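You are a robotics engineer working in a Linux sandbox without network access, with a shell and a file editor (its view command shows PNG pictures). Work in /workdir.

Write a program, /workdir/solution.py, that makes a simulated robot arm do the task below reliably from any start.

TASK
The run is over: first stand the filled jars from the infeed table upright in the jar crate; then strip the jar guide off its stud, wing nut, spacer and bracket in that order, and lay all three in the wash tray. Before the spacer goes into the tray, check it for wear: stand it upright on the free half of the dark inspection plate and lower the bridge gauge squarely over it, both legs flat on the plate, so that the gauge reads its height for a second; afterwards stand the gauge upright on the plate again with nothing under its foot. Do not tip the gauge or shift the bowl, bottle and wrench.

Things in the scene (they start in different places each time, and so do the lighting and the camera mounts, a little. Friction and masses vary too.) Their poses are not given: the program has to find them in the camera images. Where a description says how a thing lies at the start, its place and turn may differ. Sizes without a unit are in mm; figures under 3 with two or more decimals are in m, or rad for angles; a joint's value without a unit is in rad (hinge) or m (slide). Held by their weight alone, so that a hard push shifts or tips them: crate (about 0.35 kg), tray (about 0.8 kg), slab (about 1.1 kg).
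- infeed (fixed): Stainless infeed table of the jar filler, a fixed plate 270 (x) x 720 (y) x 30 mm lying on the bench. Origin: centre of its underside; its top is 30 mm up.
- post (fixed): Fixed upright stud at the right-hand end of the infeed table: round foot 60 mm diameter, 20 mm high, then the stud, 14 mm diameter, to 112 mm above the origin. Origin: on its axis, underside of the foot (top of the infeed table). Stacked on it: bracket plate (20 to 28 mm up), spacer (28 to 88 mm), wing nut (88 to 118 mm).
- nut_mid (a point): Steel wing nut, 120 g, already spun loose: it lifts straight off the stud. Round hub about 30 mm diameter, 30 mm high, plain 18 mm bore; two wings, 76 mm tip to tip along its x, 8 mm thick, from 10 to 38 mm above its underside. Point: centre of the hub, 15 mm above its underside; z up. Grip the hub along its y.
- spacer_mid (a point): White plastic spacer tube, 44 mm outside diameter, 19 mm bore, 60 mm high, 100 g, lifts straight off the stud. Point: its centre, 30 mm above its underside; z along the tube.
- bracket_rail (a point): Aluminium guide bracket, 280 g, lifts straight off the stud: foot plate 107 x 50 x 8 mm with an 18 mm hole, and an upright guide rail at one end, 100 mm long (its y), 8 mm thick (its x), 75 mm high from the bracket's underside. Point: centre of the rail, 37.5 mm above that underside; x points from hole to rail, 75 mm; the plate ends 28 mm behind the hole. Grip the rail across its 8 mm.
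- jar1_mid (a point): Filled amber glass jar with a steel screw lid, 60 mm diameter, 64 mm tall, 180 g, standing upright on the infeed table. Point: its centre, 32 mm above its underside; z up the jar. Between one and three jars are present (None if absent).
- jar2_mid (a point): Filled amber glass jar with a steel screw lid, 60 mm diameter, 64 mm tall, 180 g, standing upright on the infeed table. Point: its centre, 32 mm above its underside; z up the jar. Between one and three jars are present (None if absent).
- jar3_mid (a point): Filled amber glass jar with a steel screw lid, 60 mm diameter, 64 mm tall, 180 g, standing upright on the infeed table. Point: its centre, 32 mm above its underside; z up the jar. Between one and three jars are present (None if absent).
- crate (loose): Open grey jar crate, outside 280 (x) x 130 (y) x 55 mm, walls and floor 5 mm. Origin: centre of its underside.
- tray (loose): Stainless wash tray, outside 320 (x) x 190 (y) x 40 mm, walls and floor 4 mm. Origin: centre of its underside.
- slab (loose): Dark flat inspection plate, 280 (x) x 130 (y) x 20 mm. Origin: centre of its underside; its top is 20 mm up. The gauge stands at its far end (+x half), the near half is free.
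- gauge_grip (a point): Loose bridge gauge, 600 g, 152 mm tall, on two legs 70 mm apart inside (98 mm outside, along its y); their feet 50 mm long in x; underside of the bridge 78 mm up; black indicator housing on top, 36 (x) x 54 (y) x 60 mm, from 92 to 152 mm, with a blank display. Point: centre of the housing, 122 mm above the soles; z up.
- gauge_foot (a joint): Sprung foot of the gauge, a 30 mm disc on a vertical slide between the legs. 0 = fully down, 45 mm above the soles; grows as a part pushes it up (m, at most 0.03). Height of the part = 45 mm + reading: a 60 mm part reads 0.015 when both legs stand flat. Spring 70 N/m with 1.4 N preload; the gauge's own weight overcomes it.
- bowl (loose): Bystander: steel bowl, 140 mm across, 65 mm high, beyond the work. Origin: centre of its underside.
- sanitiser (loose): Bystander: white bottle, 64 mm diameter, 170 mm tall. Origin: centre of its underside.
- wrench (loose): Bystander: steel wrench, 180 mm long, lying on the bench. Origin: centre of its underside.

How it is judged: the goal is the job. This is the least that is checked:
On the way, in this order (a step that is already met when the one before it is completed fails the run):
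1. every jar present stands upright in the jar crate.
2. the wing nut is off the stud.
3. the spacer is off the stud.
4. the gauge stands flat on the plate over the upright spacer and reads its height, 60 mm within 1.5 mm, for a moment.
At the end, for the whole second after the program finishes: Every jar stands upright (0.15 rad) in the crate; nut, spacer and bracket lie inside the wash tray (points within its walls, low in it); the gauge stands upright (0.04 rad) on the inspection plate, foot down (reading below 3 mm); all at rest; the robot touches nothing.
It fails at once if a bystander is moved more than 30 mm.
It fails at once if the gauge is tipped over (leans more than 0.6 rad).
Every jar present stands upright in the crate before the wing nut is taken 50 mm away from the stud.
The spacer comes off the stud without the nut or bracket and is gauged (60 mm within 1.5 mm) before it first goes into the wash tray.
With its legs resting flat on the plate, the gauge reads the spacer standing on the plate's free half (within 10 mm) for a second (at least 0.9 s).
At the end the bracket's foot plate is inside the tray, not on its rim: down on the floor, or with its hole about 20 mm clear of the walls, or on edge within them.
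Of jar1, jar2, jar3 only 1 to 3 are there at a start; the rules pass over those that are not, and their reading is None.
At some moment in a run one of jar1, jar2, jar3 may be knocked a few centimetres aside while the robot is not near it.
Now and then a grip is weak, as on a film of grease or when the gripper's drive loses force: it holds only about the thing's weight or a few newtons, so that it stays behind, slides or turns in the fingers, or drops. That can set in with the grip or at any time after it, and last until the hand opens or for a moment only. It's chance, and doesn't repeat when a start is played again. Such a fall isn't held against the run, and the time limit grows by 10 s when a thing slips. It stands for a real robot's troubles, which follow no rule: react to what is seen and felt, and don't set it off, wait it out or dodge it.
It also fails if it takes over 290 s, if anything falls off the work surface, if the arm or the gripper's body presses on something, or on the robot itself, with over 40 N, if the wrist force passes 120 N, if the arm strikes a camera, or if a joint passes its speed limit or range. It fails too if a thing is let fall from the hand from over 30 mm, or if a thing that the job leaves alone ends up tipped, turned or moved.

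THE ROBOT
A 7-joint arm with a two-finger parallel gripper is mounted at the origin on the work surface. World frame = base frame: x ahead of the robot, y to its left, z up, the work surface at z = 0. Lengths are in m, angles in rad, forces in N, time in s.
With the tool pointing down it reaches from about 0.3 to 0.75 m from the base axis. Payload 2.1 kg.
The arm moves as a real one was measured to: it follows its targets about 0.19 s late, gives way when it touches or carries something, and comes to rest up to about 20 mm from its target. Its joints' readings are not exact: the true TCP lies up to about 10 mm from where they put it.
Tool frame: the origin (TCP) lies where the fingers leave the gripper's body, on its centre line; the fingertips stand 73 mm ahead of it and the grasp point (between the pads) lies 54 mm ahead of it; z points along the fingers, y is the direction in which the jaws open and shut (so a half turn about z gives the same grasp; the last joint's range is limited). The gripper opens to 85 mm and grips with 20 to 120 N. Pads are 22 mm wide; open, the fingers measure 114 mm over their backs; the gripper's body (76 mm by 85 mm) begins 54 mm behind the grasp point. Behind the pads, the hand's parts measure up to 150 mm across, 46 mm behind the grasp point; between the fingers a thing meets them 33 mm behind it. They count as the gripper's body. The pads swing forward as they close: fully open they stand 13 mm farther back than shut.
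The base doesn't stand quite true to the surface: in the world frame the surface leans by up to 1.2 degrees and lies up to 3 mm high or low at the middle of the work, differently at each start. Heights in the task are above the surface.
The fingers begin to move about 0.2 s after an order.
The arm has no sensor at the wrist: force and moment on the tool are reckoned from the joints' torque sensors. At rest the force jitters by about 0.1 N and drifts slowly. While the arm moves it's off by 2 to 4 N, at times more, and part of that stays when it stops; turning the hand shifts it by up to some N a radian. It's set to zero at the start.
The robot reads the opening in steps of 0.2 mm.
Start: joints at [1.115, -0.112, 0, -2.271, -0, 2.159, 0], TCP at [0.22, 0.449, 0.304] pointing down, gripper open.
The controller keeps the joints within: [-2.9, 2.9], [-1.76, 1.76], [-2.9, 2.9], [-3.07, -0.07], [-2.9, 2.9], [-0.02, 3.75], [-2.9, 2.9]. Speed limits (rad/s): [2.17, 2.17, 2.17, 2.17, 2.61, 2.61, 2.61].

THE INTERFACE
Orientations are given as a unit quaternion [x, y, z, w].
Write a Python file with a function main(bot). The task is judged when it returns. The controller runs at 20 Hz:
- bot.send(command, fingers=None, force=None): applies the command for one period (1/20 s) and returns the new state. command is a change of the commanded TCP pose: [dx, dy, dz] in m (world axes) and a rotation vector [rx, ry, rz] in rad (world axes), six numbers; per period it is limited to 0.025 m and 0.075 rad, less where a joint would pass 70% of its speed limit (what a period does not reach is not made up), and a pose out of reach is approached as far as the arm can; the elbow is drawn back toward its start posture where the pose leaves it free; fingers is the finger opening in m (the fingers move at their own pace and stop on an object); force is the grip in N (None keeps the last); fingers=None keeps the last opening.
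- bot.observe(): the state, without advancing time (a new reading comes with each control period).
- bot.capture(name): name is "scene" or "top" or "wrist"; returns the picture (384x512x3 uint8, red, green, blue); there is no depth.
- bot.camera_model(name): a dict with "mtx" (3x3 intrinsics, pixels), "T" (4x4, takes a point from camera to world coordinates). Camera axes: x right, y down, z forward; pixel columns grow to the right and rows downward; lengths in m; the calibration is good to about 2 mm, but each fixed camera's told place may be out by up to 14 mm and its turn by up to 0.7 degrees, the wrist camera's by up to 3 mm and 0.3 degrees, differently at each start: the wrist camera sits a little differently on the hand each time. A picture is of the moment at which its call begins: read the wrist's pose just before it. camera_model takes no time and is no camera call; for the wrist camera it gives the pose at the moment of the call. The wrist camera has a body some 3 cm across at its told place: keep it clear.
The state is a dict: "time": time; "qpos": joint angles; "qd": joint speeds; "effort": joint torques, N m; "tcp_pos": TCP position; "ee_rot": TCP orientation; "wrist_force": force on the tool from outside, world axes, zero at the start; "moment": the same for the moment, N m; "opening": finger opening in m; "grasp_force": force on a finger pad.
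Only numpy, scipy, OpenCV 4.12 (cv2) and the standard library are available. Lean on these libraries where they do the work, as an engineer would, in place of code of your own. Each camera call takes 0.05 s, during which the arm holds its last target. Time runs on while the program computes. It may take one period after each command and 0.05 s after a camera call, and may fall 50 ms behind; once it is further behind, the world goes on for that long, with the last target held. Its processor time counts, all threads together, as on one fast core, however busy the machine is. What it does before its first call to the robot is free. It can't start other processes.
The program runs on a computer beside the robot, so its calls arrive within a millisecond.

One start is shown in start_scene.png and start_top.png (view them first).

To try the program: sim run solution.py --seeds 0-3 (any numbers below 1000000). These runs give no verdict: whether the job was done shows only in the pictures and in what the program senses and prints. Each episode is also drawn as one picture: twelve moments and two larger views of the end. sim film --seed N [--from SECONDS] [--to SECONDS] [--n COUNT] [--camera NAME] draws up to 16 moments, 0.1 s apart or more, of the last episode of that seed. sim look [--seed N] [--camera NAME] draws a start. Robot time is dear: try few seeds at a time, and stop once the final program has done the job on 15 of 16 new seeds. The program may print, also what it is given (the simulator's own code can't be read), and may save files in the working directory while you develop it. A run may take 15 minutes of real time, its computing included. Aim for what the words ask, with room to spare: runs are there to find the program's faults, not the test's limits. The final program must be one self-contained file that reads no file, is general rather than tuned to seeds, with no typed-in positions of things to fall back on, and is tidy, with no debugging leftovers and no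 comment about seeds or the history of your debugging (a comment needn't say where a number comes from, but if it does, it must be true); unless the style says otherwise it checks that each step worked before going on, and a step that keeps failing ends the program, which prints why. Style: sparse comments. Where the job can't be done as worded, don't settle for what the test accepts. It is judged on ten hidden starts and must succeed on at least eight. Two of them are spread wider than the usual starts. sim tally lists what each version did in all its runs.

View /workdir/start_scene.png

View /workdir/start_top.png

```bash
cd /workdir; ls -la; sim --help; sim run --help; sim look --help; sim film --help; nproc; python3 -c "import sys,numpy,scipy,cv2;print(sys.version,numpy.__version__,scipy.__version__)"
```

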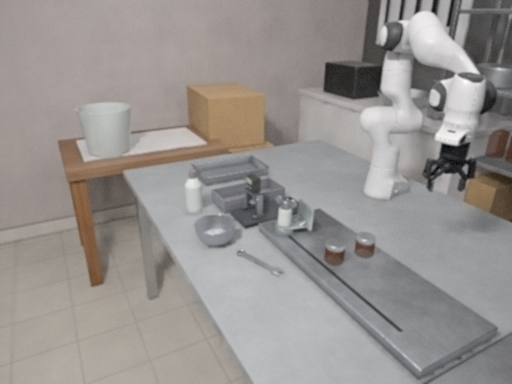

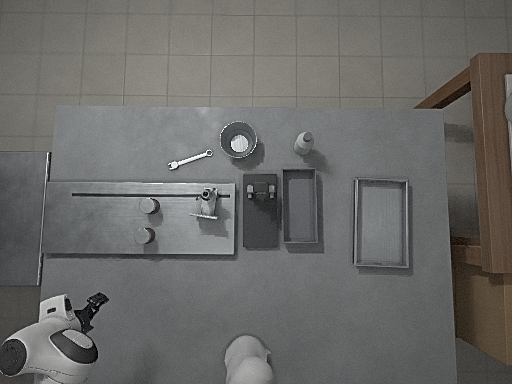

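```text
total 520
drwxr-xr-x  3 agent agent   4096 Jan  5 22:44 .
drwxr-xr-x 23 root  root    4096 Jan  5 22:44 ..
drwxr-xr-x  2 agent agent   4096 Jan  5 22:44 pics
-rw-r--r--  1 agent agent 241738 Jan  1  1970 start_scene.png
-rw-r--r--  1 agent agent 273147 Jan  1  1970 start_top.png
usage: sim [-h] {run,look,film,tally} ...

positional arguments:
  {run,look,film,tally}

options:
  -h, --help            show this help message and exit
usage: sim run [-h] [--seeds SEEDS] [--film] program

positional arguments:
  program

options:
  -h, --help     show this help message and exit
  --seeds SEEDS
  --film
usage: sim look [-h] [--seed SEED] [--camera CAMERA]

options:
  -h, --help       show this help message and exit
  --seed SEED
  --camera CAMERA
usage: sim film [-h] [--seed SEED] [--from START] [--to STOP] [--n N]
                [--camera CAMERA]

options:
  -h, --help       show this help message and exit
  --seed SEED
  --from START
  --to STOP
  --n N
  --camera CAMERA
4
3.13.15 (main, Aug  5 2026, 12:25:43) [GCC 15.3.0] 2.3.5 1.16.1
```

```bash
cd /workdir; for s in 0 1 2 3; do sim look --seed $s --camera top; done; sim look --seed 0 --camera wrist; sim look --seed 1; ls -la pics; sim tally; python3 -c "import matplotlib; print('mpl')"
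```

```text
picture: /workdir/pics/look_1.png
picture: /workdir/pics/look_2.png
picture: /workdir/pics/look_3.png
picture: /workdir/pics/look_4.png
picture: /workdir/pics/look_5.png
picture: /workdir/pics/look_6.png
total 1596
drwxr-xr-x 2 agent agent   4096 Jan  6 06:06 .
drwxr-xr-x 3 agent agent   4096 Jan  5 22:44 ..
-rw-r--r-- 1 agent agent 274817 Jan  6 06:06 look_1.png
-rw-r--r-- 1 agent agent 270431 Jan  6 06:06 look_2.png
-rw-r--r-- 1 agent agent 273232 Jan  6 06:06 look_3.png
-rw-r--r-- 1 agent agent 275485 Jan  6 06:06 look_4.png
-rw-r--r-- 1 agent agent 265109 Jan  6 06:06 look_5.png
-rw-r--r-- 1 agent agent 250920 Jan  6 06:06 look_6.png
no runs yet
Traceback (most recent call last):
  File "<string>", line 1, in <module>
    import matplotlib; print('mpl')
    ^^^^^^^^^^^^^^^^^
ModuleNotFoundError: No module named 'matplotlib'
```

```bash
cd /workdir; for s in 4 5 6 7 8 9 10 11; do sim look --seed $s --camera top; done >/dev/null; python3 -c "
import cv2,numpy as np
ims=[cv2.imread(f'pics/look_{i}.png') for i in [1,2,3,4,7,8,9,10,11,12,13,14]]
print(ims[0].shape)
cv2.imwrite('m.png',np.vstack([np.hstack(ims[i:i+3]) for i in range(0,12,3)]))
"
```

View /workdir/m.png

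View /workdir/pics/look_5.png

```text
(384, 512, 3)
```

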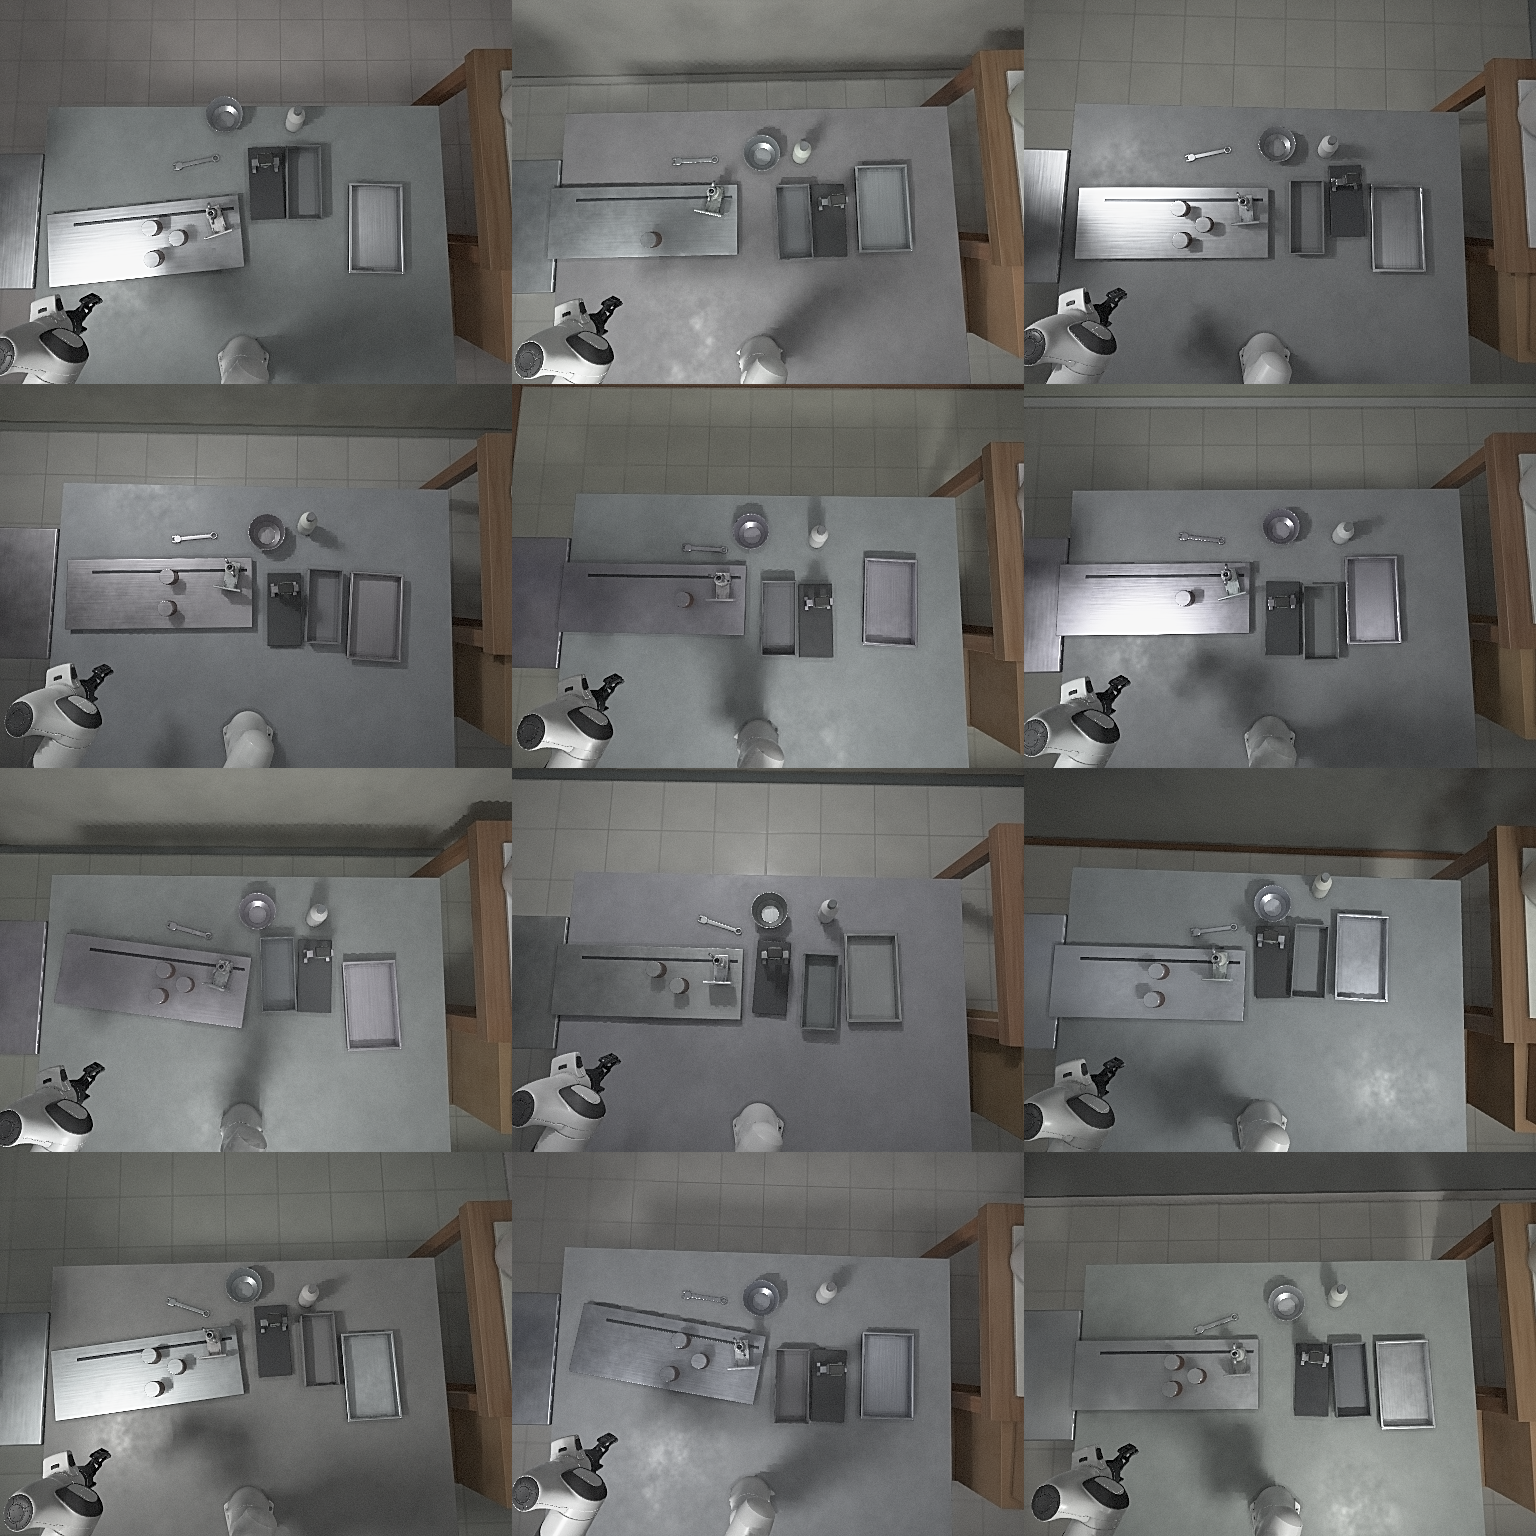

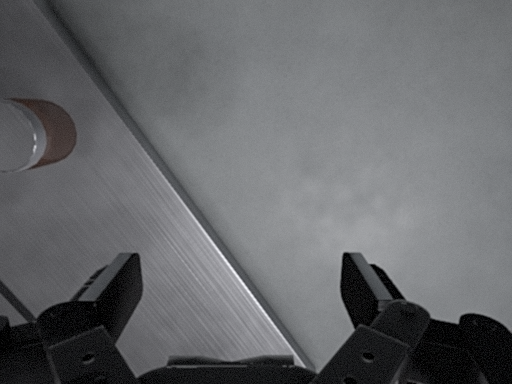

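```bash
cd /workdir; mkdir -p dev data; cat > dev/p0.py <<'E'
import numpy as np, pickle
from scipy.spatial.transform import Rotation as R
np.set_printoptions(precision=4,suppress=True)
def main(bot):
    s=bot.observe(); print(s)
    for n in ('scene','top','wrist'): print(n,bot.camera_model(n))
    T=np.eye(4);T[:3,:3]=R.from_quat(s['ee_rot']).as_matrix();T[:3,3]=s['tcp_pos'];print(T)
    print(np.linalg.inv(T)@bot.camera_model('wrist')['T'])
    for i in range(50):
        s=bot.send([0.01,-0.01,0,0,0,0] if i<20 else [0]*6, fingers=0 if i>10 else None)
        print(s['time'],np.array(s['tcp_pos']),(R.from_quat(s['ee_rot'])*R.from_matrix(T[:3,:3]).inv()).as_rotvec(),np.array(s['wrist_force']),s['opening'],s['grasp_force'])
E
time sim run dev/p0.py --seeds 0
```

```text
seed 0: ran (3.8 s)
  peaks (forces smoothed over 0.04 s; joint_speed as a share of its limit): {'wrist_N': 2.32, 'joint_speed': 0.22}
  printed:
    {'time': 0.0, 'qpos': array([ 1.115 , -0.1094,  0.    , -2.2766, -0.    ,  2.1591,  0.    ]), 'qd': array([-0.0029, -0.0007, -0.0022,  0.0006,  0.0019,  0.0047,  0.0004]), 'effort': array([ -0.1689, -27.3165,  -0.2484,  23.3177,   0.5707,   2.7106,
             0.0546]), 'tcp_pos': array([0.2191, 0.447 , 0.3002]), 'ee_rot': array([ 0.8486,  0.5291, -0.0034,  0.0021]), 'wrist_force': array([0., 0., 0.]), 'moment': array([-0.002 , -0.0013, -0.0031]), 'grasp_force': 0.0, 'opening': 0.085456}
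    scene {'mtx': array([[393.4068,   0.    , 258.3946],
           [  0.    , 393.4068, 186.5083],
           [  0.    ,   0.    ,   1.    ]]), 'T': array([[-0.885 ,  0.1904, -0.425 ,  1.2195],
           [ 0.4653,  0.4002, -0.7895,  1.1329],
           [ 0.0197, -0.8964, -0.4428,  0.7626],
           [ 0.    ,  0.    ,  0.    ,  1.    ]])}
    top {'mtx': array([[321.6008,   0.    , 260.533 ],
           [  0.    , 321.6008, 189.4018],
           [  0.    ,   0.    ,   1.    ]]), 'T': array([[-0.013 , -0.9946,  0.1025,  0.4928],
           [-0.9999,  0.014 ,  0.0083, -0.0756],
           [-0.0097, -0.1024, -0.9947,  1.247 ],
           [ 0.    ,  0.    ,  0.    ,  1.    ]])}
    wrist {'mtx': array([[333.5229,   0.    , 256.0927],
           [  0.    , 333.5229, 193.1115],
           [  0.    ,   0.    ,   1.    ]]), 'T': array([[-0.8989,  0.4219,  0.1181,  0.1827],
           [ 0.4382,  0.8657,  0.2419,  0.3884],
           [-0.0001,  0.2692, -0.9631,  0.3704],
           [ 0.    ,  0.    ,  0.    ,  1.    ]])}
    [[ 0.4402  0.8979 -0.0036  0.2191]
     [ 0.8979 -0.4402 -0.0073  0.447 ]
     [-0.0081  0.     -1.      0.3002]
     [ 0.      0.      0.      1.    ]]
    [[-0.0023  0.9609  0.277  -0.0693]
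     [-1.     -0.0022 -0.0005 -0.0069]
     [ 0.0002 -0.277   0.9609 -0.0696]
     [ 0.      0.      0.      1.    ]]
    0.05 [0.2191 0.447  0.3002] [ 0. -0.  0.] [-0.003 -0.061  0.023] 0.085456 0.0
    0.1 [0.2193 0.4469 0.3002] [-0.      0.     -0.0003] [-0.6283  0.344   0.2093] 0.085456 0.0
    0.15 [0.2206 0.446  0.2998] [-0.0006  0.0006 -0.0029] [-3.2562  1.9607  0.5436] 0.085456 0.0
    0.2 [0.2243 0.4433 0.299 ] [-0.002   0.0021 -0.0054] [-4.7833  2.3239 -1.7901] 0.085456 0.0
    0.25 [0.231  0.4384 0.2978] [-0.0039  0.0041 -0.0076] [-2.6295  1.985  -0.5991] 0.085456 0.0
    0.3 [0.2402 0.4313 0.2967] [-0.0061  0.006  -0.0099] [-3.944   0.8165  0.4645] 0.085456 0.0
    0.35 [0.2514 0.4224 0.2957] [-0.008   0.0076 -0.0126] [-1.8636  2.5909  0.4394] 0.085456 0.0
    0.4 [0.2635 0.4123 0.2951] [-0.0092  0.009  -0.0154] [-1.0619  0.9041 -0.3398] 0.085456 0.0
    0.45 [0.2758 0.4015 0.2949] [-0.0097  0.0101 -0.018 ] [-1.513   0.759  -0.7208] 0.085456 0.0
    0.5 [0.2878 0.3904 0.2949] [-0.0095  0.011  -0.0202] [-0.1524  0.1384 -0.8444] 0.085456 0.0
    0.55 [0.2991 0.3792 0.2952] [-0.0089  0.0116 -0.0219] [-0.6678  1.3377 -1.0959] 0.085456 0.0
    0.6 [0.3099 0.3682 0.2955] [-0.0081  0.0119 -0.0229] [-0.5415 -0.1642 -0.1388] 0.085456 0.0
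    0.65 [0.32   0.3574 0.2959] [-0.0072  0.0121 -0.0235] [-0.7929  1.5759  0.432 ] 0.085456 0.0
    0.7 [0.3297 0.3469 0.2963] [-0.0062  0.0121 -0.0236] [-1.1646  0.758  -0.9188] 0.085456 0.0
    0.75 [0.3391 0.3365 0.2967] [-0.0053  0.0121 -0.0235] [-1.1473  1.3565 -0.2823] 0.085456 0.0
    0.8 [0.3484 0.3263 0.297 ] [-0.0044  0.0121 -0.0233] [-1.0061  1.1327 -0.6286] 0.079772 0.0
    0.85 [0.3577 0.316  0.2972] [-0.0035  0.0121 -0.0231] [0.5713 0.989  0.1788] 0.073304 0.0
    0.9 [0.3666 0.3056 0.2971] [-0.003   0.0128 -0.0229] [-0.2671  1.8456 -0.4558] 0.066248 0.0
    0.95 [0.3753 0.2949 0.2968] [-0.0024  0.0137 -0.0227] [-1.2402  0.9074 -0.1375] 0.058996 0.0
    1.0 [0.3836 0.2839 0.2966] [-0.0014  0.0148 -0.0225] [-1.5568  1.3275 -1.0766] 0.051548 0.0
    1.05 [0.3918 0.2729 0.2966] [ 0.0002  0.0155 -0.0223] [-0.6373  0.9468 -1.7485] 0.043904 0.0
    1.1 [0.3997 0.2621 0.2969] [ 0.0026  0.0158 -0.0223] [-0.1274  0.5684 -1.1282] 0.036064 0.0
    1.15 [0.4065 0.2527 0.2975] [ 0.0049  0.0155 -0.0235] [ 0.7474 -1.1566 -0.7602] 0.028224 0.0
    1.2 [0.4113 0.2459 0.2981] [ 0.0065  0.0148 -0.0245] [ 1.3137 -0.2426 -1.0515] 0.020187999999999998 0.0
    1.25 [0.4141 0.242  0.2985] [ 0.0073  0.014  -0.0246] [-0.0825 -1.4228  0.2667] 0.012348 0.0
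    1.3 [0.4152 0.2404 0.2988] [ 0.0077  0.0135 -0.0238] [-1.001  -0.3282  0.8458] 0.004704 0.0
    1.35 [0.4153 0.2404 0.2989] [ 0.0077  0.0133 -0.0224] [-1.0793 -0.2898  0.4475] 0.000196 0.0
    1.4 [0.4148 0.2413 0.2989] [ 0.0074  0.0131 -0.0201] [-0.4625  1.6877 -1.2393] 0.0 0.0
    1.45 [0.414  0.2426 0.2989] [ 0.0068  0.0128 -0.017 ] [-0.0065  0.3546 -0.4577] 0.0 0.0
    1.5 [0.4133 0.2439 0.2988] [ 0.0061  0.0125 -0.0139] [-0.2222  0.7704 -0.7758] 0.0 0.0
    1.55 [0.4127 0.2448 0.2988] [ 0.0053  0.0122 -0.0116] [-0.4354 -0.164  -0.4994] 0.0 0.0
    1.6 [0.4124 0.2454 0.2987] [ 0.0045  0.012  -0.0102] [-0.2619  0.7758 -0.8733] 0.0 0.0
    1.65 [0.4122 0.2456 0.2986] [ 0.0038  0.0117 -0.0096] [ 0.8337  0.5165 -0.7383] 0.0 0.0
    1.7 [0.4122 0.2455 0.2986] [ 0.0031  0.0114 -0.0096] [ 0.2181  0.096  -0.7822] 0.0 0.0
    1.75 [0.4124 0.2453 0.2985] [ 0.0025  0.0111 -0.0101] [ 1.0086  0.6268 -1.5808] 0.0 0.0
    1.8 [0.4125 0.2451 0.2985] [ 0.002   0.0108 -0.0106] [ 0.811   0.177  -1.1734] 0.0 0.0
    1.85 [0.4127 0.2448 0.2985] [ 0.0015  0.0104 -0.0112] [ 0.9008  0.4973 -0.9983] 0.0 0.0
    1.9 [0.4128 0.2446 0.2986] [ 0.001   0.0101 -0.0116] [ 0.804   0.5904 -1.1779] 0.0 0.0
    1.95 [0.4129 0.2445 0.2986] [ 0.0005  0.0097 -0.012 ] [ 1.0391  1.0783 -1.1278] 0.0 0.0
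    2.0 [0.4129 0.2444 0.2986] [-0.      0.0093 -0.0122] [ 0.7565  1.0855 -1.4182] 0.0 0.0
    2.05 [0.413  0.2443 0.2987] [-0.0005  0.009  -0.0123] [ 0.7214  1.1566 -1.756 ] 0.0 0.0
    2.1 [0.413  0.2443 0.2987] [-0.001   0.0086 -0.0123] [ 0.2613  1.1765 -1.9393] 0.0 0.0
    2.15 [0.413  0.2443 0.2987] [-0.0015  0.0083 -0.0124] [ 0.2262  1.5892 -2.358 ] 0.0 0.0
    2.2 [0.413  0.2442 0.2987] [-0.002   0.008  -0.0124] [ 0.0728  1.6803 -2.0642] 0.0 0.0
    2.25 [0.413  0.2442 0.2987] [-0.0025  0.0077 -0.0124] [-0.4176  1.6562 -2.0007] 0.0 0.0
    2.3 [0.4131 0.2442 0.2987] [-0.003   0.0074 -0.0125] [-0.7662  1.9254 -1.8064] 0.0 0.0
    2.35 [0.4131 0.2441 0.2987] [-0.0034  0.0071 -0.0125] [-0.2779  1.2001 -1.8634] 0.0 0.0
    2.4 [0.4131 0.2441 0.2987] [-0.0039  0.0069 -0.0126] [-0.6048  1.6897 -2.2576] 0.0 0.0
    2.45 [0.4132 0.244  0.2987] [-0.0043  0.0066 -0.0125] [-0.6862  1.6029 -1.9467] 0.0 0.0
    2.5 [0.4132 0.244  0.2987] [-0.0048  0.0063 -0.0125] [-0.4941  1.1389 -2.1098] 0.0 0.0
seed 0 drawn, picture: /workdir/pics/film_1_0.png
1 run

real	0m8.386s
user	0m0.027s
sys	0m0.016s
```

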